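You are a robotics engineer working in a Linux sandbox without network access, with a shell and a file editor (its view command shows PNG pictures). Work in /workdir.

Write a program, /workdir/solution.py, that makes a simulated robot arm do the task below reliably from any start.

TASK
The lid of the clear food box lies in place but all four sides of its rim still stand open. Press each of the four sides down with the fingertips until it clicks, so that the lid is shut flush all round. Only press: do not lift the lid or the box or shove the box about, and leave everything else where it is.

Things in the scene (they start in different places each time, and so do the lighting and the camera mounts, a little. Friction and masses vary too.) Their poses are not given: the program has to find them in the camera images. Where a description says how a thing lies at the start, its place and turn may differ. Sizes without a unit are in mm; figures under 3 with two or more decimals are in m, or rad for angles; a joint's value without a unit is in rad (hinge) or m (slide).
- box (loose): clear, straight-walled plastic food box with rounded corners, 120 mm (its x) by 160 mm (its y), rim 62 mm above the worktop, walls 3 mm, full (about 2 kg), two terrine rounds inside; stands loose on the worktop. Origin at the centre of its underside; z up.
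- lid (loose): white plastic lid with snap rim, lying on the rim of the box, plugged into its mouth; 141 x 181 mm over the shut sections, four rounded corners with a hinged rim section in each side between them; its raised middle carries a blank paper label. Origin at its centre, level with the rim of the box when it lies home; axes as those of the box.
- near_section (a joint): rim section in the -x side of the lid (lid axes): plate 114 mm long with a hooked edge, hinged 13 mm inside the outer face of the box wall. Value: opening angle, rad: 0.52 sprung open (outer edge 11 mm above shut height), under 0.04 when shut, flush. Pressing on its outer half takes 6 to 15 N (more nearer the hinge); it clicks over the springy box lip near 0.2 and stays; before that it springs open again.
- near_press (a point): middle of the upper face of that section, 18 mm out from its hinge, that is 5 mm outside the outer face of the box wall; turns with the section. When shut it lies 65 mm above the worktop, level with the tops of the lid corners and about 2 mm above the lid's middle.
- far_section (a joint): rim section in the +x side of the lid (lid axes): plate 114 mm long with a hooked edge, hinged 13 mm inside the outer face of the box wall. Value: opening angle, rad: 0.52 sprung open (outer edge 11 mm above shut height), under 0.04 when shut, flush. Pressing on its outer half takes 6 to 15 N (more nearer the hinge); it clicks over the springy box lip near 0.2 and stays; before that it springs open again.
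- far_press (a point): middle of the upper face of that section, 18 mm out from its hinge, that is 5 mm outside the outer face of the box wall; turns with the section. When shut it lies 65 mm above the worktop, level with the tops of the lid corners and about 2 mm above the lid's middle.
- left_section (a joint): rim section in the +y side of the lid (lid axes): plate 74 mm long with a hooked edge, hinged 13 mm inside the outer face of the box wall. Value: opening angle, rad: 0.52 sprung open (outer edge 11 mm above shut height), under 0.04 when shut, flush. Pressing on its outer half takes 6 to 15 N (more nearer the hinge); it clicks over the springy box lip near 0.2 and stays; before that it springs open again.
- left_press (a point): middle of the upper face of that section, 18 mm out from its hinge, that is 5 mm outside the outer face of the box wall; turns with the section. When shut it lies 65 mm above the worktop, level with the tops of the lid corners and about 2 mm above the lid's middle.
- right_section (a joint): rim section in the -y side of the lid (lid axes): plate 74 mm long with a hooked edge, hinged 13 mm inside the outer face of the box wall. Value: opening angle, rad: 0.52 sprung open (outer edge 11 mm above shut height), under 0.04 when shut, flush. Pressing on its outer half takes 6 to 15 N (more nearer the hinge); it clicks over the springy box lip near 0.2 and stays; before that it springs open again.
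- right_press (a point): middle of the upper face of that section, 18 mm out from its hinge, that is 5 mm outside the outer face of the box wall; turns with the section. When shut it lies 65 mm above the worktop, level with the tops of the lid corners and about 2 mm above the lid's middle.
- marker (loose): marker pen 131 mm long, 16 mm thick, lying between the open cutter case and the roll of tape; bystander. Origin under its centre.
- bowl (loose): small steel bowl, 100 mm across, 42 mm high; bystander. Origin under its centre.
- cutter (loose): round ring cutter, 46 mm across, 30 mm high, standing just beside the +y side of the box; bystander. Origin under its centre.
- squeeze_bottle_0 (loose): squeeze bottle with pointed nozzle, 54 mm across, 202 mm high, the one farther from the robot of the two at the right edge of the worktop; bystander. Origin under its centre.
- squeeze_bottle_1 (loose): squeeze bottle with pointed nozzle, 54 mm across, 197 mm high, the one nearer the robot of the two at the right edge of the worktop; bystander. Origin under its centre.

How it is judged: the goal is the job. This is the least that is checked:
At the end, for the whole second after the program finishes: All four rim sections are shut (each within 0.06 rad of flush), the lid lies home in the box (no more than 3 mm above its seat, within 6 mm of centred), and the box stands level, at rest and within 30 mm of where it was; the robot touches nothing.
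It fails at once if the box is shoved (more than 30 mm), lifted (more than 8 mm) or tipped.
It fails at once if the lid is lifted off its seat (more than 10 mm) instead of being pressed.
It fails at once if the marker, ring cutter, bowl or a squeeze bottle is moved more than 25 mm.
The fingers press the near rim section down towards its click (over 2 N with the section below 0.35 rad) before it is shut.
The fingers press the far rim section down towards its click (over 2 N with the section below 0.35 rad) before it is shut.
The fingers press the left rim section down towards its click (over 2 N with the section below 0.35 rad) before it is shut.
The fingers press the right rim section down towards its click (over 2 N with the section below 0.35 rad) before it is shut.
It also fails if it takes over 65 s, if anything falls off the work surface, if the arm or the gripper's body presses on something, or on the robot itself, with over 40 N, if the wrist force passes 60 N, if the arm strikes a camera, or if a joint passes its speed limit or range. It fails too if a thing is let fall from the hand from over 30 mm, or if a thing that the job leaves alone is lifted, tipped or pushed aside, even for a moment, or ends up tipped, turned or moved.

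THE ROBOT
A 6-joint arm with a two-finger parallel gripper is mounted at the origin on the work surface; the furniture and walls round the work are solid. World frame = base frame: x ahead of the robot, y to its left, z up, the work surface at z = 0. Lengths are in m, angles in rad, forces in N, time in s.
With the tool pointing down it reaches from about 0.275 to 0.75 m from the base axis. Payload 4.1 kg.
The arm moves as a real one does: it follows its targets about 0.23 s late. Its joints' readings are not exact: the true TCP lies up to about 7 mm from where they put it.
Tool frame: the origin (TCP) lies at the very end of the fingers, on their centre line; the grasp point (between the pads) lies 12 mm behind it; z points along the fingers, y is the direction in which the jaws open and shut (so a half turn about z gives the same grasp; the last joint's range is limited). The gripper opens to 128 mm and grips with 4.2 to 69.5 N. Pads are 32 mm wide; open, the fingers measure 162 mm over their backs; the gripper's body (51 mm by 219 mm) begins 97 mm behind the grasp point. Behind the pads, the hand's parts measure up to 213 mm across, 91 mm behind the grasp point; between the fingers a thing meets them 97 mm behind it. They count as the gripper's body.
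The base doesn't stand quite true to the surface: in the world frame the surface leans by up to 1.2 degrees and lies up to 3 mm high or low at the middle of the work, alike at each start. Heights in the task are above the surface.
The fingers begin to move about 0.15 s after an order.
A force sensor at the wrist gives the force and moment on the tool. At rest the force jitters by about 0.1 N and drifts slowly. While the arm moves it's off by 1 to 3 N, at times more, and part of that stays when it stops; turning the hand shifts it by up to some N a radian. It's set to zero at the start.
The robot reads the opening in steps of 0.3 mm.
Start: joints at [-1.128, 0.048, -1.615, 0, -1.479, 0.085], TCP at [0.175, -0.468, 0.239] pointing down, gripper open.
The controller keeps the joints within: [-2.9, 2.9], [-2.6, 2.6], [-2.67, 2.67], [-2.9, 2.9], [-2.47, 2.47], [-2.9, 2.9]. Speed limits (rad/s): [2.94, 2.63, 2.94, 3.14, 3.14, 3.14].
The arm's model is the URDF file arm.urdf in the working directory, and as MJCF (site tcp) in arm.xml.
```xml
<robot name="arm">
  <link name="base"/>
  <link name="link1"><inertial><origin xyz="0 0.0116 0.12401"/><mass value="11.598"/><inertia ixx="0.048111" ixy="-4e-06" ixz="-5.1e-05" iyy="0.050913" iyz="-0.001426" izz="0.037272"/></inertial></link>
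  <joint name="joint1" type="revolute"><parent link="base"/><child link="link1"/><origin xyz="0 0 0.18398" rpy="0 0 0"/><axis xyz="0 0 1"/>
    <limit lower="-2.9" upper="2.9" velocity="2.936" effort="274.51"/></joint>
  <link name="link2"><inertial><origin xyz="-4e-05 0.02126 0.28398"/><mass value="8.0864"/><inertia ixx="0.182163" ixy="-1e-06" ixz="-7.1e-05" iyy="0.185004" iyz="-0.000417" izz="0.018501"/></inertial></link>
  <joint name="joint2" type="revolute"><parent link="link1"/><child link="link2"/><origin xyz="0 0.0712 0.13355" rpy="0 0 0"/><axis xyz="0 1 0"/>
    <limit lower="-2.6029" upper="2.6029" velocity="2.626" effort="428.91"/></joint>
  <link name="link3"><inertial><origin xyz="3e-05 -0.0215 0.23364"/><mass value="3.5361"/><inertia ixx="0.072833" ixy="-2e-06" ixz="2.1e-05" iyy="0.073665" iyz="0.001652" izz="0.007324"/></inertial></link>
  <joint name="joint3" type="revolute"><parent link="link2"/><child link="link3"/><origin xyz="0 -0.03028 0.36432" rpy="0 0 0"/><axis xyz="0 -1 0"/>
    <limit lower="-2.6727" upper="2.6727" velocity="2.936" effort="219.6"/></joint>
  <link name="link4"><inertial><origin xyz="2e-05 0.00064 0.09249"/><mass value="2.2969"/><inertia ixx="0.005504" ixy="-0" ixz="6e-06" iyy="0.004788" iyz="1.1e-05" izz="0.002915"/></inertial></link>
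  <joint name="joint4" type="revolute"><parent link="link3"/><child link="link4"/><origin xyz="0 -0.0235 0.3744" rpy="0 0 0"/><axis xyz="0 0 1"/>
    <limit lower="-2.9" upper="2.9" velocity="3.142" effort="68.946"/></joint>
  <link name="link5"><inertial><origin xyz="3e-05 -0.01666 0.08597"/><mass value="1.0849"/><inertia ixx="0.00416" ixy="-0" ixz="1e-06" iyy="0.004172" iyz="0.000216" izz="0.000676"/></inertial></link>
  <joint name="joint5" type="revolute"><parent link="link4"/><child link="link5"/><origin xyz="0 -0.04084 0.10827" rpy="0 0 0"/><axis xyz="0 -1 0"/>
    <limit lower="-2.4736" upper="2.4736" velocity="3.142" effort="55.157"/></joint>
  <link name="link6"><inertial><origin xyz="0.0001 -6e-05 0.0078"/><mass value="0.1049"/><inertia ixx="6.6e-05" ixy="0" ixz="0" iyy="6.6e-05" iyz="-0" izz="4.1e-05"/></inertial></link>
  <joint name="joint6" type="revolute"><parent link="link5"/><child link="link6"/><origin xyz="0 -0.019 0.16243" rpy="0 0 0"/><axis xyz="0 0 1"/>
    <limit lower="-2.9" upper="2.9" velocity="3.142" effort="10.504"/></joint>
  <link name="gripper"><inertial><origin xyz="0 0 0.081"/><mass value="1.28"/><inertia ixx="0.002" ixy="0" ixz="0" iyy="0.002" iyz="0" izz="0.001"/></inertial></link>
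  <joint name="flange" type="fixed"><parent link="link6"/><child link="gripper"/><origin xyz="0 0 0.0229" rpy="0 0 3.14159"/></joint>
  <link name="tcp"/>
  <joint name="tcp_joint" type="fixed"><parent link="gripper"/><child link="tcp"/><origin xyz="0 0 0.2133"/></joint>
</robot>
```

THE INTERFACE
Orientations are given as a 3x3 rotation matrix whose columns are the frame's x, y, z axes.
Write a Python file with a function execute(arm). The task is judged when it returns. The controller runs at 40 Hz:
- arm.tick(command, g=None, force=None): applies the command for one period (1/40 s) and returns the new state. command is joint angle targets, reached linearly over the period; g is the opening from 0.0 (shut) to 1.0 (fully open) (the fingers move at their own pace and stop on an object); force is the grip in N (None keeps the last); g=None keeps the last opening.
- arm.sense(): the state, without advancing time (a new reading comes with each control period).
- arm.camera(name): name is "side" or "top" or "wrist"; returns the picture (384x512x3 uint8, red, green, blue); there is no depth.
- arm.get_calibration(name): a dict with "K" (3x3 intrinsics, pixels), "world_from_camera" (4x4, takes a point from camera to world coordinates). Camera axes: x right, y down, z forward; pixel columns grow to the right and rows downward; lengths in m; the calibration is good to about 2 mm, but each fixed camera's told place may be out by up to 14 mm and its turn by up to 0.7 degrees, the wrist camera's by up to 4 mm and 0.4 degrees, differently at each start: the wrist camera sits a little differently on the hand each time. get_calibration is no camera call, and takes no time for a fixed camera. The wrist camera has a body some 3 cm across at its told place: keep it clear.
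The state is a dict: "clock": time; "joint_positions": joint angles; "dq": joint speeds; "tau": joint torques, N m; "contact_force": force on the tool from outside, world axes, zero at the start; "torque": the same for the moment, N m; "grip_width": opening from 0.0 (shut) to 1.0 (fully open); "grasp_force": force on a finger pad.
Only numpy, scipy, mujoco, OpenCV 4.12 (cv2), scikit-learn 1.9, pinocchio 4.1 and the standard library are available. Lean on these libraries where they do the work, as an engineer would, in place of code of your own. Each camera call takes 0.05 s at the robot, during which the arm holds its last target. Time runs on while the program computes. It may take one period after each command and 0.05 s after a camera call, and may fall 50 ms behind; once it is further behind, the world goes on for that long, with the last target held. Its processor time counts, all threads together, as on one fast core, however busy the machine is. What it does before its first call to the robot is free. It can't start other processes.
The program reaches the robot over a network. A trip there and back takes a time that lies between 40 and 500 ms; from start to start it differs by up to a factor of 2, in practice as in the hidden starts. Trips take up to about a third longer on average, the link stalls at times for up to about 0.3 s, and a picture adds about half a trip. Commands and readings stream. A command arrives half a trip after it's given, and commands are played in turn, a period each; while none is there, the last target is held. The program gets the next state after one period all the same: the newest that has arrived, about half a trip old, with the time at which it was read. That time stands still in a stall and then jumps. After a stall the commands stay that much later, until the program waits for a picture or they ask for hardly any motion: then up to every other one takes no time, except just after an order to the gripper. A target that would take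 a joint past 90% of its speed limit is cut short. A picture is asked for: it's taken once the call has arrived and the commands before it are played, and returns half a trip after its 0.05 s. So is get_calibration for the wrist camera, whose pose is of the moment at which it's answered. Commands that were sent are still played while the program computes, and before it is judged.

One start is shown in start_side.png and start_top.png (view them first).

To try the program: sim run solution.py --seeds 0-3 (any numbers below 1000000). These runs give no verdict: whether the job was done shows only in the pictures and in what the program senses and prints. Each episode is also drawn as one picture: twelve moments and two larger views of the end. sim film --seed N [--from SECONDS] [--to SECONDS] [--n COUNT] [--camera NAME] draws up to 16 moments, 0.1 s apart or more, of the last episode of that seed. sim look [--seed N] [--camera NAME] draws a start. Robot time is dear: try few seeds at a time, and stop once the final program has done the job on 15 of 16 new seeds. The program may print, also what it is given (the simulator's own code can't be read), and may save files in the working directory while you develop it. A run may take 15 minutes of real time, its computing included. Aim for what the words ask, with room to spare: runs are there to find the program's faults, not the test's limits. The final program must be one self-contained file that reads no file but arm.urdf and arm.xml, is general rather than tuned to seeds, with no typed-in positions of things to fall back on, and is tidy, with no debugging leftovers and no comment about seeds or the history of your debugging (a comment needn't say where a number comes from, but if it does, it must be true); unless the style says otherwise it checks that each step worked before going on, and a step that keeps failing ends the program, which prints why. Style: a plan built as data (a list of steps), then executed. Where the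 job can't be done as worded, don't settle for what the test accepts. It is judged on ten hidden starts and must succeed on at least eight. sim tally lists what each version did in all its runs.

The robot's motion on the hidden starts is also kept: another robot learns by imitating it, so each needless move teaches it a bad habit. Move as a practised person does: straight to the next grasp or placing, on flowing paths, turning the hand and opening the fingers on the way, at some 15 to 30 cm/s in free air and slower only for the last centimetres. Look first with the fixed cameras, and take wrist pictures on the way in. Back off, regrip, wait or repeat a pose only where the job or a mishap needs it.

View /workdir/start_side.png

View /workdir/start_top.png

```bash
cd /workdir; ls -la; cat arm.xml; sim --help; sim run --help; sim look --help; sim film --help; nproc
```

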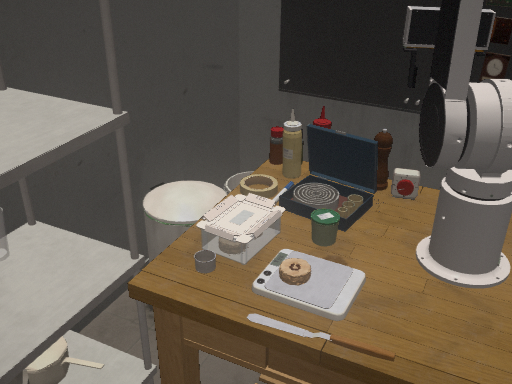

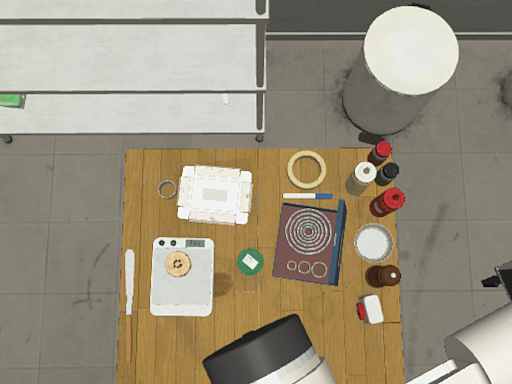

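```text
total 600
drwxr-xr-x  3 agent agent   4096 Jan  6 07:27 .
drwxr-xr-x 23 root  root    4096 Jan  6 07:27 ..
-rw-r--r--  1 agent agent   3057 Jan  1  1970 arm.urdf
-rw-r--r--  1 agent agent   2093 Jan  1  1970 arm.xml
drwxr-xr-x  2 agent agent   4096 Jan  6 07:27 pics
-rw-r--r--  1 agent agent 289832 Jan  1  1970 start_side.png
-rw-r--r--  1 agent agent 303067 Jan  1  1970 start_top.png
<mujoco model="arm">
  <compiler angle="radian" eulerseq="XYZ"/>
  <worldbody>
    <body name="link1" pos="0 0 0.18398" euler="0 0 0">
      <joint name="joint1" axis="0 0 1" range="-2.9 2.9" armature="11.5"/>
      <inertial pos="0 0.0116 0.12401" mass="11.598" fullinertia="0.048111 0.050913 0.037272 -4e-06 -5.1e-05 -0.001426"/>
      <body name="link2" pos="0 0.0712 0.13355" euler="0 0 0">
        <joint name="joint2" axis="0 1 0" range="-2.6029 2.6029" armature="32.1"/>
        <inertial pos="-4e-05 0.02126 0.28398" mass="8.0864" fullinertia="0.182163 0.185004 0.018501 -1e-06 -7.1e-05 -0.000417"/>
        <body name="link3" pos="0 -0.03028 0.36432" euler="0 0 0">
          <joint name="joint3" axis="0 -1 0" range="-2.6727 2.6727" armature="10.8"/>
          <inertial pos="3e-05 -0.0215 0.23364" mass="3.5361" fullinertia="0.072833 0.073665 0.007324 -2e-06 2.1e-05 0.001652"/>
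          <body name="link4" pos="0 -0.0235 0.3744" euler="0 0 0">
            <joint name="joint4" axis="0 0 1" range="-2.9 2.9" armature="0.627"/>
            <inertial pos="2e-05 0.00064 0.09249" mass="2.2969" fullinertia="0.005504 0.004788 0.002915 -0 6e-06 1.1e-05"/>
            <body name="link5" pos="0 -0.04084 0.10827" euler="0 0 0">
              <joint name="joint5" axis="0 -1 0" range="-2.4736 2.4736" armature="0.413"/>
              <inertial pos="3e-05 -0.01666 0.08597" mass="1.0849" fullinertia="0.00416 0.004172 0.000676 -0 1e-06 0.000216"/>
              <body name="link6" pos="0 -0.019 0.16243" euler="0 0 0">
                <joint name="joint6" axis="0 0 1" range="-2.9 2.9" armature="0.0632"/>
                <inertial pos="0.0001 -6e-05 0.0078" mass="0.1049" fullinertia="6.6e-05 6.6e-05 4.1e-05 0 0 -0"/>
                <body name="gripper" pos="0 0 0.0229" euler="0 0 3.14159">
                  <inertial pos="0 0 0.081" mass="1.28" diaginertia="0.002 0.002 0.001"/>
                  <site name="tcp" pos="0 0 0.2133"/>
                </body>
              </body>
            </body>
          </body>
        </body>
      </body>
    </body>
  </worldbody>
</mujoco>usage: sim [-h] {run,look,film,tally} ...

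positional arguments:
  {run,look,film,tally}

options:
  -h, --help            show this help message and exit
usage: sim run [-h] [--seeds SEEDS] [--film] program

positional arguments:
  program

options:
  -h, --help     show this help message and exit
  --seeds SEEDS
  --film
usage: sim look [-h] [--seed SEED] [--camera CAMERA]

options:
  -h, --help       show this help message and exit
  --seed SEED
  --camera CAMERA
usage: sim film [-h] [--seed SEED] [--from START] [--to STOP] [--n N]
                [--camera CAMERA]

options:
  -h, --help       show this help message and exit
  --seed SEED
  --from START
  --to STOP
  --n N
  --camera CAMERA
4
```

```bash
cd /workdir; ls pics; for s in 0 1 2 3; do sim look --seed $s --camera top; done; sim look --seed 0 --camera wrist; sim look --seed 0; ls pics; sim tally
```

```text
picture: /workdir/pics/look_1.png
picture: /workdir/pics/look_2.png
picture: /workdir/pics/look_3.png
picture: /workdir/pics/look_4.png
picture: /workdir/pics/look_5.png
picture: /workdir/pics/look_6.png
look_1.png
look_2.png
look_3.png
look_4.png
look_5.png
look_6.png
no runs yet
```

```bash
cd /workdir; python3 -c "
import cv2,numpy as np
ims=[cv2.imread(f'pics/look_{i}.png') for i in range(1,7)]
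print([i.shape for i in ims])
cv2.imwrite('/tmp/a.png',np.vstack([np.hstack(ims[:2]),np.hstack(ims[2:4])]))
"
```

View /tmp/a.png

View /workdir/pics/look_5.png

View /workdir/pics/look_6.png

```text
[(384, 512, 3), (384, 512, 3), (384, 512, 3), (384, 512, 3), (384, 512, 3), (384, 512, 3)]
```

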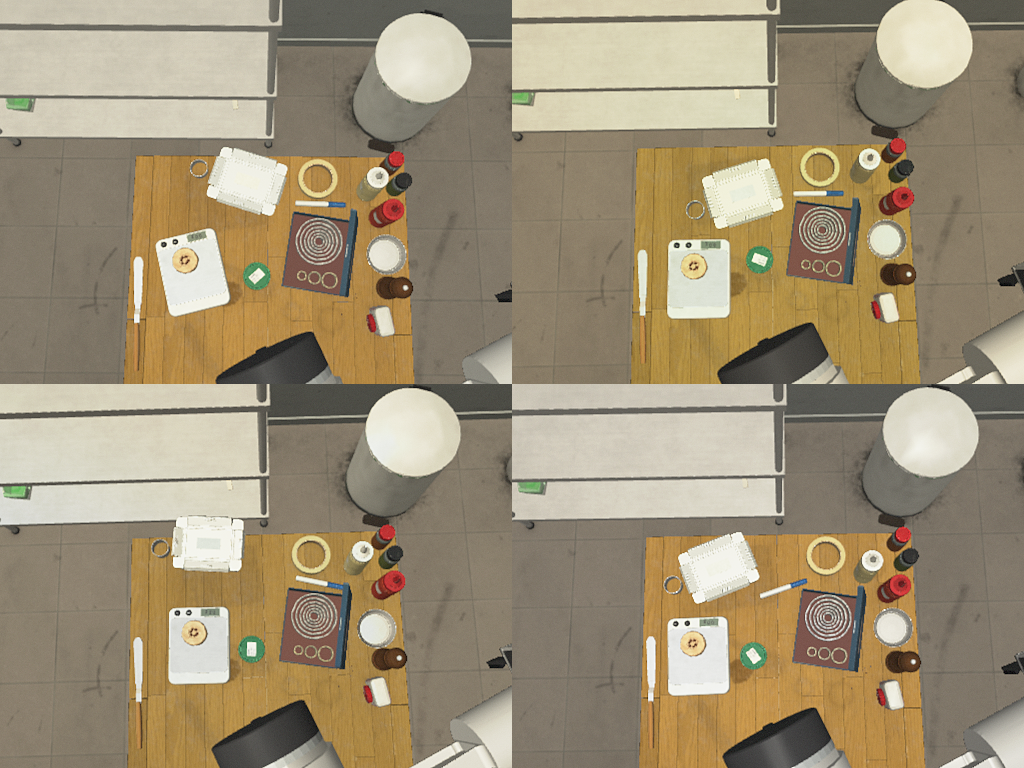

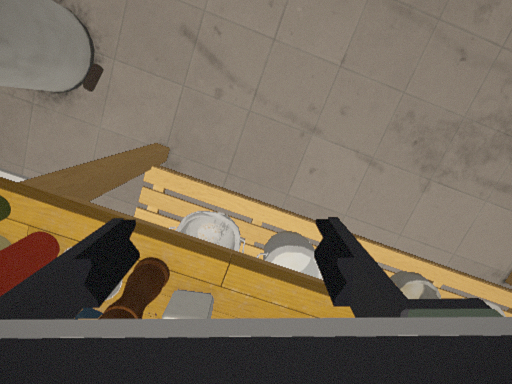

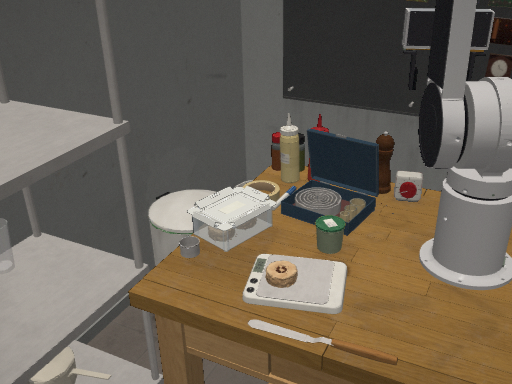

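```bash
cd /workdir; mkdir -p dev; cat > dev/probe.py <<'E'
import numpy as np, pickle, time
def execute(arm):
    s=arm.sense(); print(s)
    out={'s':s}
    for n in ['top','side','wrist']:
        out[n]=arm.camera(n); out[n+'_cal']=arm.get_calibration(n)
        print(n,arm.sense()['clock']); print(np.round(out[n+'_cal']['K'],2)); print(np.round(out[n+'_cal']['world_from_camera'],4))
    pickle.dump(out,open('/workdir/dev/probe_%d.pkl'%int(time.time()*1000),'wb'))
E
sim run dev/probe.py --seeds 0-1; ls dev pics
```

```text
seed 0: ran (1.67 s)
  peaks (forces smoothed over 0.04 s; joint_speed as a share of its limit): {'wrist_N': 0.04, 'joint_speed': 0.0}
  printed:
    {'clock': 0.0, 'joint_positions': array([-1.12810636e+00,  4.81886861e-02, -1.61450767e+00,  7.81752920e-05,
           -1.47894495e+00,  8.48951343e-02]), 'dq': array([ 0.00112373, -0.00059257, -0.00189328, -0.00094725, -0.00192216,
           -0.0002022 ]), 'tau': array([ 2.87690391e-01, -3.72143484e+01,  3.21327816e+01, -1.38077299e+00,
            2.48034007e-02,  9.24933686e-03]), 'contact_force': array([0., 0., 0.]), 'torque': array([-2.78852545e-05, -3.92354440e-04,  2.37339281e-04]), 'grasp_force': 0.0, 'grip_width': 0.9998287937743191}
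    top 0.1
    [[525.52   0.   262.82]
     [  0.   525.52 191.96]
     [  0.     0.     1.  ]]
    [[-3.1000e-03 -9.8210e-01  1.8860e-01  2.5620e-01]
     [-9.9990e-01  6.0000e-04 -1.3600e-02  7.5500e-02]
     [ 1.3200e-02 -1.8860e-01 -9.8200e-01  1.3668e+00]
     [ 0.0000e+00  0.0000e+00  0.0000e+00  1.0000e+00]]
    side 0.2083
    [[547.11   0.   262.38]
     [  0.   547.11 191.48]
     [  0.     0.     1.  ]]
    [[-0.8953 -0.2025  0.3968 -0.0485]
     [-0.4454  0.4152 -0.7932  1.0888]
     [-0.0041 -0.8869 -0.4619  0.6771]
     [ 0.      0.      0.      1.    ]]
    wrist 0.3583
    [[286.1    0.   257.53]
     [  0.   286.1  193.29]
     [  0.     0.     1.  ]]
    [[-9.367e-01 -3.372e-01 -9.410e-02  1.826e-01]
     [-3.501e-01  9.016e-01  2.541e-01 -5.565e-01]
     [-8.000e-04  2.710e-01 -9.626e-01  4.310e-01]
     [ 0.000e+00  0.000e+00  0.000e+00  1.000e+00]]
seed 1: ran (1.72 s)
  peaks (forces smoothed over 0.04 s; joint_speed as a share of its limit): {'wrist_N': 0.04, 'joint_speed': 0.0}
  printed:
    {'clock': 0.0, 'joint_positions': array([-1.12810414e+00,  4.81907195e-02, -1.61451076e+00,  7.59666837e-05,
           -1.47894432e+00,  8.49010032e-02]), 'dq': array([-0.00041618,  0.00049296, -0.00156484, -0.00011314,  0.00236293,
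            0.00174081]), 'tau': array([ 2.92686025e-01, -3.72445569e+01,  3.21441834e+01, -1.37735184e+00,
            5.02600398e-02,  2.14872739e-02]), 'contact_force': array([0., 0., 0.]), 'torque': array([0.00454761, 0.00303157, 0.00171359]), 'grasp_force': 0.0, 'grip_width': 0.9998287937743191}
    top 0.1
    [[525.52   0.   262.82]
     [  0.   525.52 191.96]
     [  0.     0.     1.  ]]
    [[-0.0188 -0.9861  0.1652  0.2461]
     [-0.9998  0.0169 -0.0127  0.0678]
     [ 0.0098 -0.1654 -0.9862  1.3561]
     [ 0.      0.      0.      1.    ]]
    side 0.225
    [[547.11   0.   262.38]
     [  0.   547.11 191.48]
     [  0.     0.     1.  ]]
    [[-0.9043 -0.2043  0.3749 -0.0307]
     [-0.427   0.429  -0.796   1.0932]
     [ 0.0018 -0.8799 -0.4752  0.7012]
     [ 0.      0.      0.      1.    ]]
    wrist 0.4
    [[286.1    0.   257.53]
     [  0.   286.1  193.29]
     [  0.     0.     1.  ]]
    [[-9.367e-01 -3.372e-01 -9.410e-02  1.826e-01]
     [-3.501e-01  9.016e-01  2.542e-01 -5.565e-01]
     [-8.000e-04  2.710e-01 -9.626e-01  4.310e-01]
     [ 0.000e+00  0.000e+00  0.000e+00  1.000e+00]]
2 run
dev:
probe.py
probe_1799220719839.pkl
probe_1799220719906.pkl

pics:
look_1.png
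look_2.png
look_3.png
look_4.png
look_5.png
look_6.png
```

```bash
cd /workdir; cat > dev/a.py <<'E'
import numpy as np,pickle,glob,mujoco,cv2
np.set_printoptions(precision=4,suppress=True)
m=mujoco.MjModel.from_xml_path('arm.xml');d=mujoco.MjData(m)
def fk(q):
    d.qpos[:]=q;mujoco.mj_kinematics(m,d);T=np.eye(4);T[:3,:3]=d.site_xmat[0].reshape(3,3);T[:3,3]=d.site_xpos[0];return T
for f in sorted(glob.glob('dev/probe_*.pkl')):
    o=pickle.load(open(f,'rb'));T=fk(o['s']['joint_positions']);print(T);print(np.linalg.inv(T)@o['wrist_cal']['world_from_camera'])
o=pickle.load(open(sorted(glob.glob('dev/probe_*.pkl'))[0],'rb'))
def bp(n,u,v,z):
    c=o[n+'_cal'];r=c['world_from_camera'][:3,:3]@np.linalg.solve(c['K'],[u,v,1]);p=c['world_from_camera'][:3,3];return p+r*(z-p[2])/r[2]
for n,u,v,z in [('lid',247,181,.065),('cutter',198,168,.03),('sq0',378,176,.2),('sq1',395,206,.2),('mill',406,288,.15),('case',352,212,.15),('case',350,295,.15),('pot',256,275,.07),('edge',135,156,0),('edge',400,156,0),('shelf',275,97,.5),('shelf',270,140,.1)]:print(n,bp('top',u,v,z))
a=cv2.resize(o['top'][130:240,180:320],None,fx=6,fy=6,interpolation=cv2.INTER_CUBIC)
b=cv2.resize(o['side'][160:270,165:305],None,fx=6,fy=6,interpolation=cv2.INTER_CUBIC)
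cv2.imwrite('/tmp/a.png',np.hstack([a,b])[...,::-1])
E
python3 dev/a.py
```

View /tmp/a.png

```text
[[ 0.3502 -0.9367  0.      0.1751]
 [-0.9367 -0.3502  0.0001 -0.4683]
 [-0.0001 -0.0001 -1.      0.2385]
 [ 0.      0.      0.      1.    ]]
[[-0.0001 -0.9626 -0.271   0.0853]
 [ 1.      0.0001 -0.0008  0.0239]
 [ 0.0008 -0.271   0.9626 -0.1925]
 [ 0.      0.      0.      1.    ]]
[[ 0.3502 -0.9367  0.      0.1751]
 [-0.9367 -0.3502  0.0001 -0.4683]
 [-0.0001 -0.0001 -1.      0.2385]
 [ 0.      0.      0.      1.    ]]
[[-0.0001 -0.9626 -0.271   0.0853]
 [ 1.      0.0001 -0.0008  0.0239]
 [ 0.0008 -0.271   0.9626 -0.1925]
 [ 0.      0.      0.      1.    ]]
lid [0.5345 0.0975 0.065 ]
cutter [0.5767 0.226  0.03  ]
sq0 [ 0.5172 -0.2035  0.2   ]
sq1 [ 0.4478 -0.2389  0.2   ]
mill [ 0.2661 -0.268   0.15  ]
case [ 0.4419 -0.1504  0.15  ]
case [ 0.2508 -0.1391  0.15  ]
pot [0.299  0.0749 0.07  ]
edge [0.6168 0.3983 0.    ]
edge [ 0.6171 -0.3132  0.    ]
shelf [0.591  0.0418 0.5   ]
shelf [0.6319 0.0396 0.1   ]
```

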